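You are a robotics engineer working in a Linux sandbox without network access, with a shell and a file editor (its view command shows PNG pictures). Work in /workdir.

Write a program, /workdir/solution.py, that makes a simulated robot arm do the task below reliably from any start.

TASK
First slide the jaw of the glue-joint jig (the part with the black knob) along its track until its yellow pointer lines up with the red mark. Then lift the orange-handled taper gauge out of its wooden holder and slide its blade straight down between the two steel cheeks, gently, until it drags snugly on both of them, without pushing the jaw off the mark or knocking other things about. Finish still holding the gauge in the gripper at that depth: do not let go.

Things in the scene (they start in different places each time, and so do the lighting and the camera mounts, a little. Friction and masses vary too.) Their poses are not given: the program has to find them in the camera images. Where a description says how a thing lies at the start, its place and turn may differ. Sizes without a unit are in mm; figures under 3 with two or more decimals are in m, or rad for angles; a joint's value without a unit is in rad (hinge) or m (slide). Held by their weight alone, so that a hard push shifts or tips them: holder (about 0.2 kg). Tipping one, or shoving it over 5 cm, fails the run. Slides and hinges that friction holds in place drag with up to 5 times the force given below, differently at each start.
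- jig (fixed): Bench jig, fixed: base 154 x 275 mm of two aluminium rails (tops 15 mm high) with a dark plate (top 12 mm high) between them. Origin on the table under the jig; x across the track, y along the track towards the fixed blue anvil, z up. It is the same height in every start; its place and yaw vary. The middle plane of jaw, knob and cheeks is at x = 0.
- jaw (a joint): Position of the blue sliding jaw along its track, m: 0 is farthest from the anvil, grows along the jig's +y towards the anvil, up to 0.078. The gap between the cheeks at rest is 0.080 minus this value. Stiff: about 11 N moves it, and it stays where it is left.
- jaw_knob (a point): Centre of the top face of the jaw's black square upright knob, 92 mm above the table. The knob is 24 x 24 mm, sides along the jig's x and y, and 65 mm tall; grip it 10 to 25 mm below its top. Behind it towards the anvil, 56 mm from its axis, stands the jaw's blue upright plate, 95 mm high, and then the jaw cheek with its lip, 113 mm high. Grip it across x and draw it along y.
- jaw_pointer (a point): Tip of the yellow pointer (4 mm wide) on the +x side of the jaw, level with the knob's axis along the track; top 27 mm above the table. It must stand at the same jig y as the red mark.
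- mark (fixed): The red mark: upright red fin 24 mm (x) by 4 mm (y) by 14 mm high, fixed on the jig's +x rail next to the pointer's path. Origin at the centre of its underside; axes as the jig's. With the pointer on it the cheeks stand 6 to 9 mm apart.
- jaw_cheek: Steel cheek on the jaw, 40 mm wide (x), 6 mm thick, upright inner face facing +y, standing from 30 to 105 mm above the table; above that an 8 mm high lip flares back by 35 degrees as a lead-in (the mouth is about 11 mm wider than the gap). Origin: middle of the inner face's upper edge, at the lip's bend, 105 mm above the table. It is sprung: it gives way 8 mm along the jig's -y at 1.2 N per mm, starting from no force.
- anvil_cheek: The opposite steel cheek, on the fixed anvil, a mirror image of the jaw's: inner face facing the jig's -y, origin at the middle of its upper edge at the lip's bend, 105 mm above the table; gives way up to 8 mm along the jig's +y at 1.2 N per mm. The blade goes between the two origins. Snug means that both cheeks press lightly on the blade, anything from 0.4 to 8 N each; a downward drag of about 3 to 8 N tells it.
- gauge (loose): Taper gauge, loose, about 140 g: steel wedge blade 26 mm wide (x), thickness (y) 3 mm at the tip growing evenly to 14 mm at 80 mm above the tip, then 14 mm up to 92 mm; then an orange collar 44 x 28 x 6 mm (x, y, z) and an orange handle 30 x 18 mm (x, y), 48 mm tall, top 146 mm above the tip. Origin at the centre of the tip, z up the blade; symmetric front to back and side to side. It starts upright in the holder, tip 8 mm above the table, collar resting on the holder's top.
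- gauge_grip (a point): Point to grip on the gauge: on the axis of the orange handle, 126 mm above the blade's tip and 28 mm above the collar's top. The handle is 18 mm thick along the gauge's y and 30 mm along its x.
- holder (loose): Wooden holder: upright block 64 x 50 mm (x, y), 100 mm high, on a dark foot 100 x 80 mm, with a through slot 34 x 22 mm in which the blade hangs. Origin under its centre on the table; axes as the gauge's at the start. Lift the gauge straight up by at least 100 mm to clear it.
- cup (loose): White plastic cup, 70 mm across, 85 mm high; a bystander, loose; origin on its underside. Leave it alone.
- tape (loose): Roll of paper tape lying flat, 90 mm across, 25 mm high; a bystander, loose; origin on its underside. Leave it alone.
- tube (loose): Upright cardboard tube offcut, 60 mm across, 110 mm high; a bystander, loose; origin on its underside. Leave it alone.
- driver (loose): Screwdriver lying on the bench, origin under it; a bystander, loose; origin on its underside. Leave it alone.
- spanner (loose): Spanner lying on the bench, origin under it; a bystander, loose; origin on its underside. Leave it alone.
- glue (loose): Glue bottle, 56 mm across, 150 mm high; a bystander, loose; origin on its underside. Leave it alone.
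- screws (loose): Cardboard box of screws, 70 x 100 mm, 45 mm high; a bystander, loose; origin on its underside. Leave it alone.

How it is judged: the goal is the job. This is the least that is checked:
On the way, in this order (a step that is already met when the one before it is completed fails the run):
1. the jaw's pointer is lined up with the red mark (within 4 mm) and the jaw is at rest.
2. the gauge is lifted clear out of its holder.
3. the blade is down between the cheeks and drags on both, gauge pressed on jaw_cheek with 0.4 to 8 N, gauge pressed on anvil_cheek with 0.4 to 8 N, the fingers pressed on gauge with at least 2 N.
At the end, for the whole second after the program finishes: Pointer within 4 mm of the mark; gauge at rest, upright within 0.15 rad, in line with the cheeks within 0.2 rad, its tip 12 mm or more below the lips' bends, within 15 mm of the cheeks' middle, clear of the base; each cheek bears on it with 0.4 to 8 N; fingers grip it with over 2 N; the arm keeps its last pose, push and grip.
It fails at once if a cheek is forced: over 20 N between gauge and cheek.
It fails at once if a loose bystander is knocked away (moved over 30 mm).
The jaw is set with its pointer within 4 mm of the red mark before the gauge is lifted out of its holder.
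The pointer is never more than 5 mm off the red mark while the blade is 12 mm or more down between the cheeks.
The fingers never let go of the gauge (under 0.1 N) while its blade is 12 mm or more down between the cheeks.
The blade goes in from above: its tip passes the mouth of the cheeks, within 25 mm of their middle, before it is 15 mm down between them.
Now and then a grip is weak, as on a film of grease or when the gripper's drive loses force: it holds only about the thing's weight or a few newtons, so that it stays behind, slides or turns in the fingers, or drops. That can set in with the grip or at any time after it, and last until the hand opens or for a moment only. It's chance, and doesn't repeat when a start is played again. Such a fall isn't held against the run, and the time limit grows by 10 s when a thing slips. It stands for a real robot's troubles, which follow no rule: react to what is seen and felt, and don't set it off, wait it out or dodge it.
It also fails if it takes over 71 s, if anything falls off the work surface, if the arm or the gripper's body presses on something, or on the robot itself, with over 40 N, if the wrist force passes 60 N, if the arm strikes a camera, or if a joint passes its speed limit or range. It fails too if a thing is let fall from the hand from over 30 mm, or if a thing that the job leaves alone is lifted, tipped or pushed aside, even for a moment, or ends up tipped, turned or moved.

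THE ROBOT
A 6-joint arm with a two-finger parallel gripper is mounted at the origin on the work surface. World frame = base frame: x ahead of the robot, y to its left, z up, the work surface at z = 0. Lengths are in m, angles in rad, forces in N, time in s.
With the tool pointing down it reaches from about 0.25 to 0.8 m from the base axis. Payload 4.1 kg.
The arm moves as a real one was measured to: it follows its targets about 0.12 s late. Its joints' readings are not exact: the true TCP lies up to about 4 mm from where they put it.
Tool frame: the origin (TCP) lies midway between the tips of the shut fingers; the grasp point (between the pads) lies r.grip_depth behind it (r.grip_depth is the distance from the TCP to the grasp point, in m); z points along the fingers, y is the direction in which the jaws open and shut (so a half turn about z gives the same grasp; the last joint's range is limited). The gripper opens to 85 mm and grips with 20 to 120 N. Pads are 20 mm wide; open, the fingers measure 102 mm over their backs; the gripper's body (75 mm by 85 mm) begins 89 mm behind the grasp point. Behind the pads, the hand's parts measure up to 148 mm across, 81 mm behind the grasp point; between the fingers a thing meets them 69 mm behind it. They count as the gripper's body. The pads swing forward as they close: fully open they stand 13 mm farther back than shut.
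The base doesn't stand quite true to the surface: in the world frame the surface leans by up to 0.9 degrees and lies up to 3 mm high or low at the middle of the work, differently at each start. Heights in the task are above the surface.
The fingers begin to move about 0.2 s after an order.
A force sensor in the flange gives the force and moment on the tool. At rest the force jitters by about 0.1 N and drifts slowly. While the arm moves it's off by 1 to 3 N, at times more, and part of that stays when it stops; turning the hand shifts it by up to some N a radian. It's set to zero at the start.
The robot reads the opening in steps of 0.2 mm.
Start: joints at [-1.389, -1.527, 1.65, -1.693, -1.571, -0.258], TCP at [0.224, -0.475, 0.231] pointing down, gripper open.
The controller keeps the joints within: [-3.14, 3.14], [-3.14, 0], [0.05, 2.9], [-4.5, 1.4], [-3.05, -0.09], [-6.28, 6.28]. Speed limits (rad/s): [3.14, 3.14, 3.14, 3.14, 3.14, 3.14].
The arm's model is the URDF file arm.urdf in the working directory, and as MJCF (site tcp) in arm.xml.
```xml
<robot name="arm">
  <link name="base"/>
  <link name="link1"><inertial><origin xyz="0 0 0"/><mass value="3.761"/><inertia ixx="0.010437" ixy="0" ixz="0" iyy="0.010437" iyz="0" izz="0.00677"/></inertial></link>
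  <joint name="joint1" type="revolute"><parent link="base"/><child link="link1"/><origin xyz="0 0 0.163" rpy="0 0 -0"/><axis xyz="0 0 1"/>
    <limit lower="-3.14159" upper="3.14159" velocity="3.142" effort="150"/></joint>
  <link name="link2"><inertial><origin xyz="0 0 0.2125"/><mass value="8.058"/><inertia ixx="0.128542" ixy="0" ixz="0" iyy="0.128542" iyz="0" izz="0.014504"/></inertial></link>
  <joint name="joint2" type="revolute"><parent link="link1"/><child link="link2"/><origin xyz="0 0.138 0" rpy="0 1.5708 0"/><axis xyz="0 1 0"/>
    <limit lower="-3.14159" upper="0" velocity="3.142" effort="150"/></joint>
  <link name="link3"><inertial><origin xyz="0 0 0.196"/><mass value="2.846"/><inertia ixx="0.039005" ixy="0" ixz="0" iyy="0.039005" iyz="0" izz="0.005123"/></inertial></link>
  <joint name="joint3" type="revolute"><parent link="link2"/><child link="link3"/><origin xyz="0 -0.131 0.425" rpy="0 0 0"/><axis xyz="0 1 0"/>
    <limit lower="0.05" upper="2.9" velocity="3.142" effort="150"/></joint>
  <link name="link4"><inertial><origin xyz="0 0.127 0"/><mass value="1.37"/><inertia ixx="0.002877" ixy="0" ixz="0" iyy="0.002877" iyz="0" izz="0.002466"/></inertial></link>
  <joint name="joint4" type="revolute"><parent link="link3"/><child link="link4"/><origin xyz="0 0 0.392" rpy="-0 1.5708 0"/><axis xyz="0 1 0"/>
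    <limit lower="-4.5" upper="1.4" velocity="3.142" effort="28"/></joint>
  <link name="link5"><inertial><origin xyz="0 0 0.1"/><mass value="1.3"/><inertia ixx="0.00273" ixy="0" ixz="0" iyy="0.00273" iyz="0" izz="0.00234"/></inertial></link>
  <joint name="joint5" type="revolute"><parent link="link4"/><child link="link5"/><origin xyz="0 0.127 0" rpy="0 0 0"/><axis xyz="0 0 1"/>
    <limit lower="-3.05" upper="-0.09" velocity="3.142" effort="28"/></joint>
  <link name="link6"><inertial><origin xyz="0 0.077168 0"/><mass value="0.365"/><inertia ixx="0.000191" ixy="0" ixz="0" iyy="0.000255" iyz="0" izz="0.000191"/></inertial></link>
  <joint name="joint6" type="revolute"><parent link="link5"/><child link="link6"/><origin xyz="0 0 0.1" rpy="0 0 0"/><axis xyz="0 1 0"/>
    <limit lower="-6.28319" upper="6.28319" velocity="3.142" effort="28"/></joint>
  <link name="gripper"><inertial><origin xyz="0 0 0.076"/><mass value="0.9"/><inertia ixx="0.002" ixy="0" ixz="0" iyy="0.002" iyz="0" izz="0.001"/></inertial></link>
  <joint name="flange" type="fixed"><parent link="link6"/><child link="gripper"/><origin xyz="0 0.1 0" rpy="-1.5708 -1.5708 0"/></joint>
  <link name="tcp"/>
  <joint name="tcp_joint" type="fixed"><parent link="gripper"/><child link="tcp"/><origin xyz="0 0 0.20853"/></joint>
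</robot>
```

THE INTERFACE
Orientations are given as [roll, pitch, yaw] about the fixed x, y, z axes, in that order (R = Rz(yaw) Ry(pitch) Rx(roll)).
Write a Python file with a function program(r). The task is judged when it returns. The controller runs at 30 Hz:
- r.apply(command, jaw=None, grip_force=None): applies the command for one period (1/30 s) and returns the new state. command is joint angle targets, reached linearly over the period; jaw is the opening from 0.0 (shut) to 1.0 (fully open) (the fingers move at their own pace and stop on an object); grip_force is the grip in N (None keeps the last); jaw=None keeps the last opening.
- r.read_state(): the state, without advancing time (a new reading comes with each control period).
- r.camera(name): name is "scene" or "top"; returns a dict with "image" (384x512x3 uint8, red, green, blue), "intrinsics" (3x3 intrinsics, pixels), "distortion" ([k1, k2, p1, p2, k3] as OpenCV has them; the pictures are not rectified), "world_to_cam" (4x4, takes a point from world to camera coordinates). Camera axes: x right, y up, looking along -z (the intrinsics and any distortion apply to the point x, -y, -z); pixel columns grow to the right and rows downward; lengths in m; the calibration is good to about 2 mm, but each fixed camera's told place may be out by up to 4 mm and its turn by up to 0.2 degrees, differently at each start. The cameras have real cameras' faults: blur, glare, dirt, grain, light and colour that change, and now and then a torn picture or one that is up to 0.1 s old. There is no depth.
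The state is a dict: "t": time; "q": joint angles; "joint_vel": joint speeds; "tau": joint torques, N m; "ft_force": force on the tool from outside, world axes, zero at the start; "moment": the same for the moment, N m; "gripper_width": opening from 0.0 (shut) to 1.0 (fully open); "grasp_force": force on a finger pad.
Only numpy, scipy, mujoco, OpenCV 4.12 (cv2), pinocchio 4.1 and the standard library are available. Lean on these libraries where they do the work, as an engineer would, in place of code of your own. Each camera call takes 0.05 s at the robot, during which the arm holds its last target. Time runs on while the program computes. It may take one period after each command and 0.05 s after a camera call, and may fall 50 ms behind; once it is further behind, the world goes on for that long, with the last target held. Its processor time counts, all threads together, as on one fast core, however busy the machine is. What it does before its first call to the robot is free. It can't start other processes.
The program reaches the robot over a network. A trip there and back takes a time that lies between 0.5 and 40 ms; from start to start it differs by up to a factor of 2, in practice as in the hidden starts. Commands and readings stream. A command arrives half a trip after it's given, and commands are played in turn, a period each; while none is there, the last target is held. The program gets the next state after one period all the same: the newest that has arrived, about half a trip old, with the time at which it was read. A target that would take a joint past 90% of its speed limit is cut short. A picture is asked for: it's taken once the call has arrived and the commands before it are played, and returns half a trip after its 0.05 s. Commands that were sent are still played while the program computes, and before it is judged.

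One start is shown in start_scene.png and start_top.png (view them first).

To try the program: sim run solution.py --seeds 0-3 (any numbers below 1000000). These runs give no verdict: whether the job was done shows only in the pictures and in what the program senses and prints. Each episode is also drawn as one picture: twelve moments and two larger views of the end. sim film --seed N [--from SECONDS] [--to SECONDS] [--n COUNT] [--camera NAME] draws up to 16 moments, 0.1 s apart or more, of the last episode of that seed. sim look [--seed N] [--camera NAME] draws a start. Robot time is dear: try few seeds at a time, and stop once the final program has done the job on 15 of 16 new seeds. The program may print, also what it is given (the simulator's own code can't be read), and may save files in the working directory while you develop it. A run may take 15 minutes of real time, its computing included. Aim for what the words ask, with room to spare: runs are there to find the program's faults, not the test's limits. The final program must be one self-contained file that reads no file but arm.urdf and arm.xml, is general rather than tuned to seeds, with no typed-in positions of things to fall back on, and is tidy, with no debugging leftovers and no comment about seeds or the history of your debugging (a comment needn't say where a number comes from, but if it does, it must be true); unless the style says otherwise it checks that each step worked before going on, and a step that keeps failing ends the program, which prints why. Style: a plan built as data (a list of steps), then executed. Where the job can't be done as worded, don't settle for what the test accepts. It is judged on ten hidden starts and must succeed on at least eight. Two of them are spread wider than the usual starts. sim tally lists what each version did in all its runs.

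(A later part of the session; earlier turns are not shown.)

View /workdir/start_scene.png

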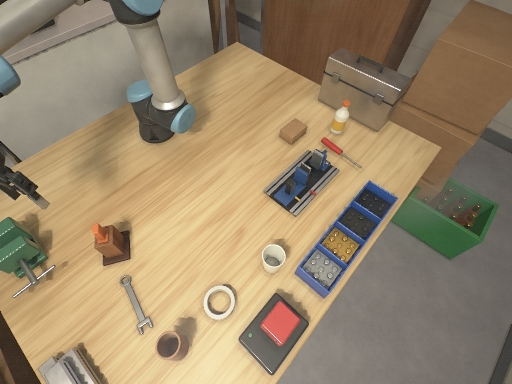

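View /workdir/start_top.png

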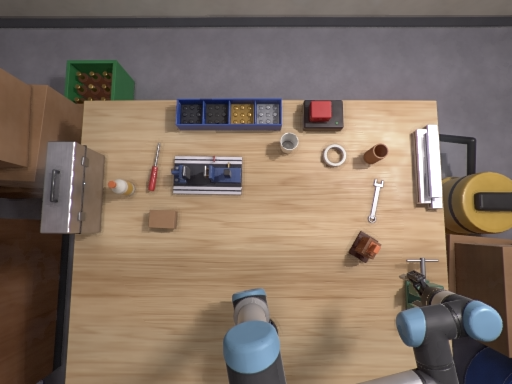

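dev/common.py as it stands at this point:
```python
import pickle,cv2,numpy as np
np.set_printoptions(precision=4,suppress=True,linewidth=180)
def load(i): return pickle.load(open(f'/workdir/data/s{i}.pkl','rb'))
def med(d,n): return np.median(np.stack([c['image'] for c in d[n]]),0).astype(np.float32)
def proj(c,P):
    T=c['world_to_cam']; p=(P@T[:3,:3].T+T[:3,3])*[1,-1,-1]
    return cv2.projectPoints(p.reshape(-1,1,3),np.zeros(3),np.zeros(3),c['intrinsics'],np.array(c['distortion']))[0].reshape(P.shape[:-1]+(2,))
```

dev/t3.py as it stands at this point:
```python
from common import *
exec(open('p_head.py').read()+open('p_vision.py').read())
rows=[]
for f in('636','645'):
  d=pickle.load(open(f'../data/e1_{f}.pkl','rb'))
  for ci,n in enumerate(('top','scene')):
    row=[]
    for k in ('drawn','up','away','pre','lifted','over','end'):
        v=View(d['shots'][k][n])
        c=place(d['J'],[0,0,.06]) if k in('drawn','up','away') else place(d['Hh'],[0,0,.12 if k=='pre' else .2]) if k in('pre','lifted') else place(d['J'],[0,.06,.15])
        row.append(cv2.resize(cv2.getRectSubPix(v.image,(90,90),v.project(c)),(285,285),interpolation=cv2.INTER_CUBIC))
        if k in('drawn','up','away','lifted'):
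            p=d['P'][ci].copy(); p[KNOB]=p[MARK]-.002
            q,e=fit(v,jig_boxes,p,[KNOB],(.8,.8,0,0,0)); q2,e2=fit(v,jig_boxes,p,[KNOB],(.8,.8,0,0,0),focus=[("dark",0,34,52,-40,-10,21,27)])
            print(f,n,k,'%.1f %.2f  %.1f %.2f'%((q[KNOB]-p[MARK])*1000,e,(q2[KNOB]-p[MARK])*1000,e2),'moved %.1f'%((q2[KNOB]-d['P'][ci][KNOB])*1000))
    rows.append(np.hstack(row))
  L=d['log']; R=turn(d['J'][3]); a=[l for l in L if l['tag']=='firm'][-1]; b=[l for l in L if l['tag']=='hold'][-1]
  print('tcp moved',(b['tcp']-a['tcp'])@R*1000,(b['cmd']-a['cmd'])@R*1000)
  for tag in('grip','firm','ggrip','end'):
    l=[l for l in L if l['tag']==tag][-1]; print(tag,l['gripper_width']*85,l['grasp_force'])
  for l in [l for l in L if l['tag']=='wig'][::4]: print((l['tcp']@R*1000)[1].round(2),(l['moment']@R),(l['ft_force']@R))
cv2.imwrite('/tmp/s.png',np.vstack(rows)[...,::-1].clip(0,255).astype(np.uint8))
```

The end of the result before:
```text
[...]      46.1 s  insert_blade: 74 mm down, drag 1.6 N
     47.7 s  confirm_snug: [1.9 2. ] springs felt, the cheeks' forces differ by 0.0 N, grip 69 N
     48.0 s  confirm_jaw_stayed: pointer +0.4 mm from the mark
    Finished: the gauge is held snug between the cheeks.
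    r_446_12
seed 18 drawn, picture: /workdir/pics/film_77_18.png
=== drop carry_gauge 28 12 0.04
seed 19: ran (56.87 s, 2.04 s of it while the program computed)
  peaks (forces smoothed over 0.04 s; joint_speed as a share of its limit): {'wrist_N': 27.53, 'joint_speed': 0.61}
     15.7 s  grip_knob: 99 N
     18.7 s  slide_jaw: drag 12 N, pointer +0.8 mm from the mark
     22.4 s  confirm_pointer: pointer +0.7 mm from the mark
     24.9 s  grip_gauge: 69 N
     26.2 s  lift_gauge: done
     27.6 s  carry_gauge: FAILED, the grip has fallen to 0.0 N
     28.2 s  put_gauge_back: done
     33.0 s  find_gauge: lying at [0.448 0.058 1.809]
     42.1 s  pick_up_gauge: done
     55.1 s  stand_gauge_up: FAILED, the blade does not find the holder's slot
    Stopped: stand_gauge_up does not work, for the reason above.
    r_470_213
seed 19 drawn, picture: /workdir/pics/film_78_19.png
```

```bash
cd /workdir; sim film --seed 19 --from 40 --to 55 --n 12; cd dev; python plot.py ../data/r_470_213.pkl /tmp/p1.png 33 56; python plot.py ../data/r_606_43.pkl /tmp/p2.png 20 41; cat > t6.py <<'E'
from common import *; import sys
exec(open('../solution.py').read())
rows=[]
for f in sys.argv[1:]:
    d=pickle.load(open(f'../data/{f}.pkl','rb')); row=[]
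    S=[s for s in d['shots'] if s[1]=='aim_gauge']; G=[S[i:i+3] for i in range(0,len(S),3)][:3]+[[s for s in d['shots'] if s[2]=='scene'][-2:]]
    for g in G:
        v=View([s[3] for s in g]); l=min(d['log'],key=lambda l:abs(l['t']-g[0][0]))
        row.append(cv2.resize(cv2.getRectSubPix(v.image,(80,80),v.project(l['tcp']-[0,0,.06])),(480,480),interpolation=cv2.INTER_CUBIC))
    rows.append(np.hstack(row+[0*row[0]]*(4-len(row))))
cv2.imwrite('/tmp/s.png',np.vstack(rows)[...,::-1].clip(0,255).astype(np.uint8))
E
python t6.py r_606_43 r_446_12 r_524_-26
```

View /tmp/s.png

View /workdir/pics/film_78_19.png

View /tmp/p2.png

```text
picture: /workdir/pics/part_0_19.png
Traceback (most recent call last):
  File "/workdir/dev/plot.py", line 22, in <module>
    d=pickle.load(open(sys.argv[1],'rb')); plot(d['log'],d['J'][3],sys.argv[2],*map(float,sys.argv[3:]))
ModuleNotFoundError: No module named 'program'
Traceback (most recent call last):
  File "/workdir/dev/plot.py", line 22, in <module>
    d=pickle.load(open(sys.argv[1],'rb')); plot(d['log'],d['J'][3],sys.argv[2],*map(float,sys.argv[3:]))
ModuleNotFoundError: No module named 'program'
Traceback (most recent call last):
  File "/workdir/dev/t6.py", line 5, in <module>
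    d=pickle.load(open(f'../data/{f}.pkl','rb')); row=[]
ModuleNotFoundError: No module named 'program'
```

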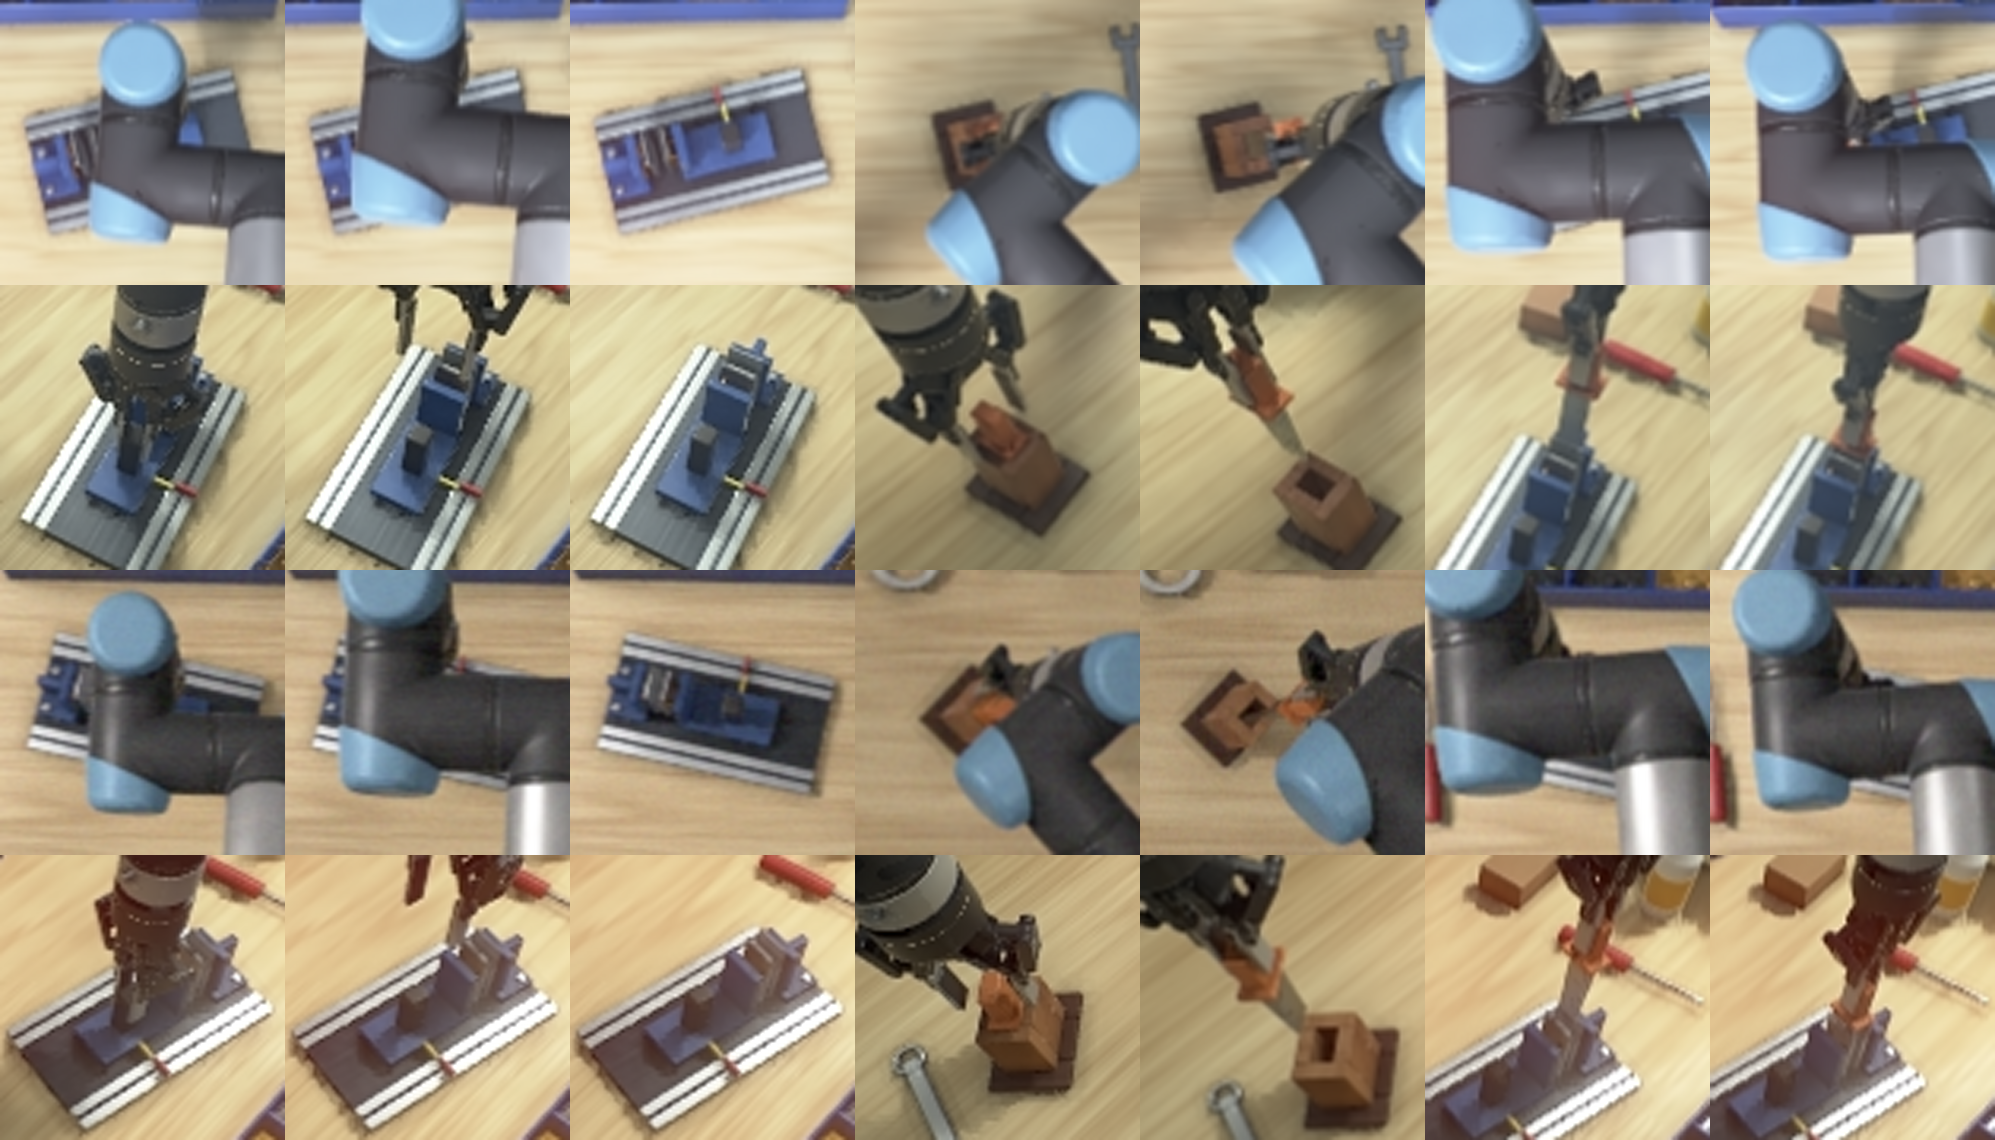

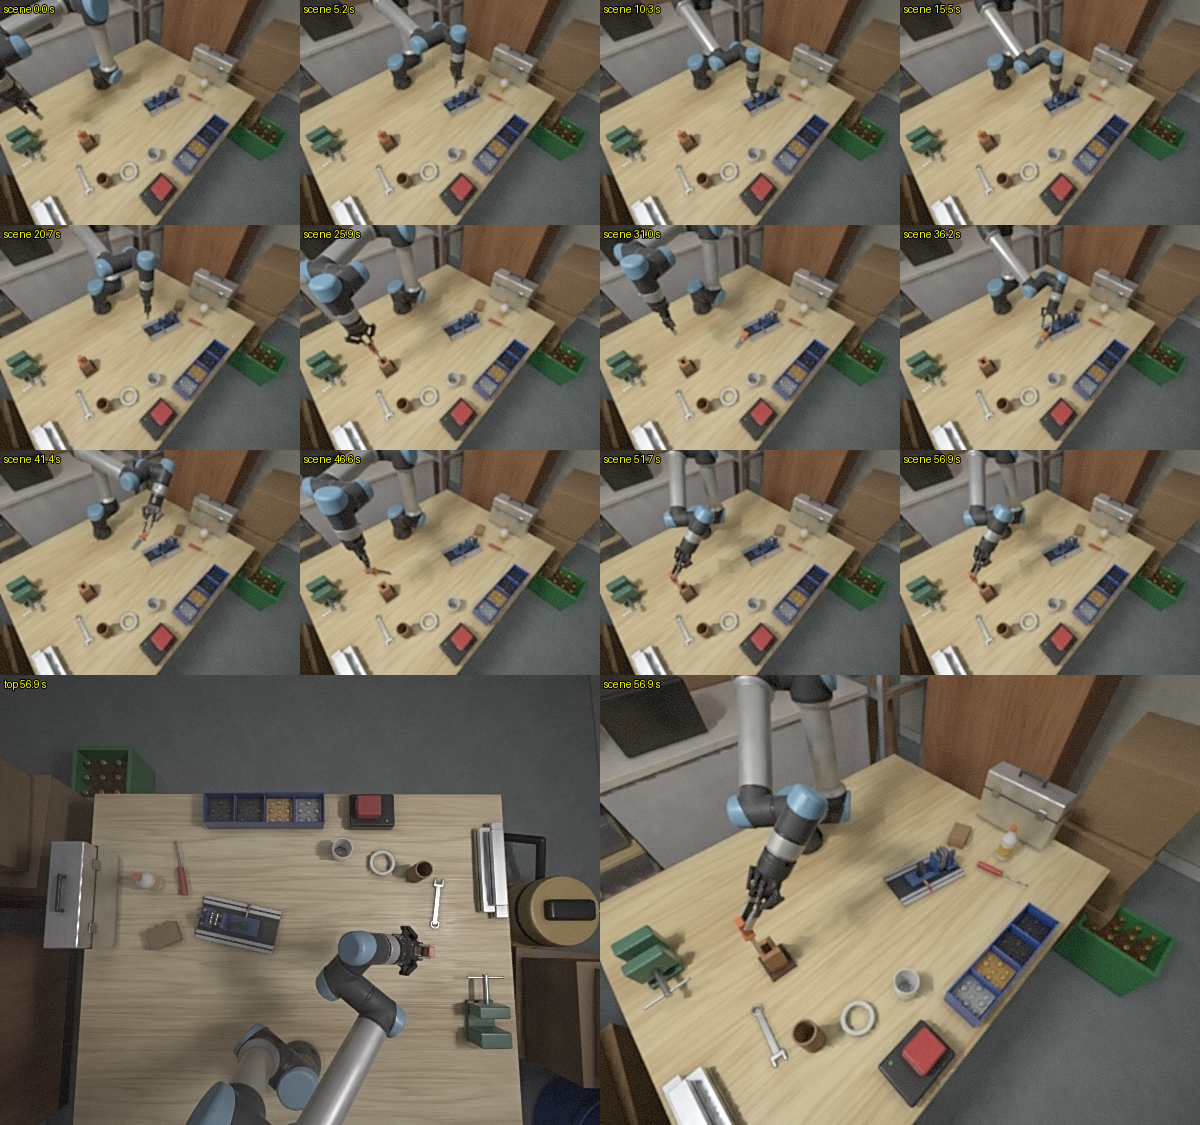

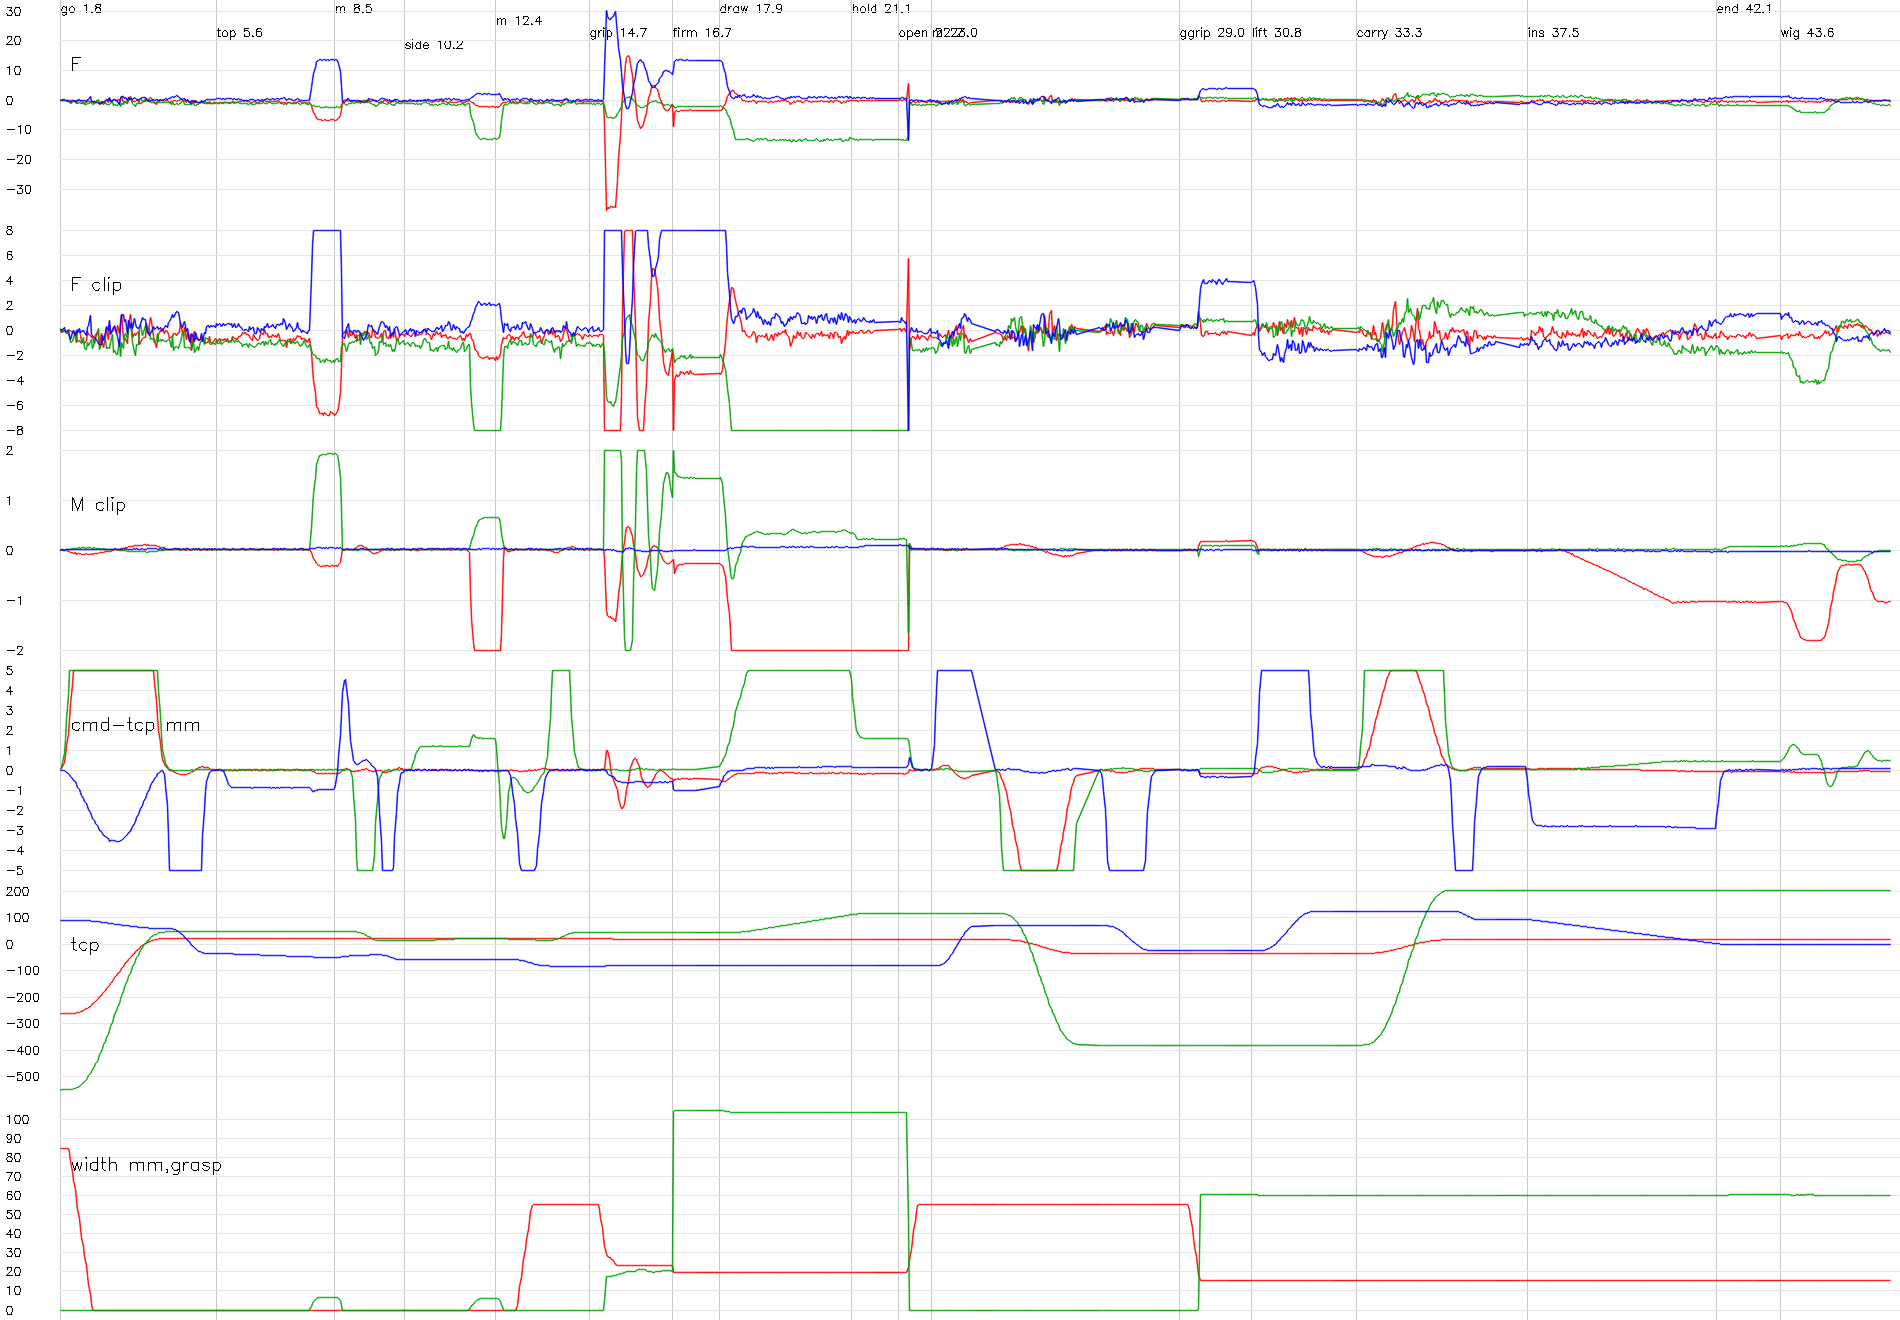

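```bash
cd /workdir/dev; cat >> common.py <<'E'
import sys,types
_m=types.ModuleType('program'); exec(open('/workdir/solution.py').read(),_m.__dict__); sys.modules['program']=_m
E
python plot.py ../data/r_470_213.pkl /tmp/p1.png 33 56; python plot.py ../data/r_606_43.pkl /tmp/p2.png 20 41; python t6.py r_606_43 r_446_12 r_524_-26 r_470_213
```

View /tmp/s.png

View /tmp/p1.png

View /tmp/p2.png

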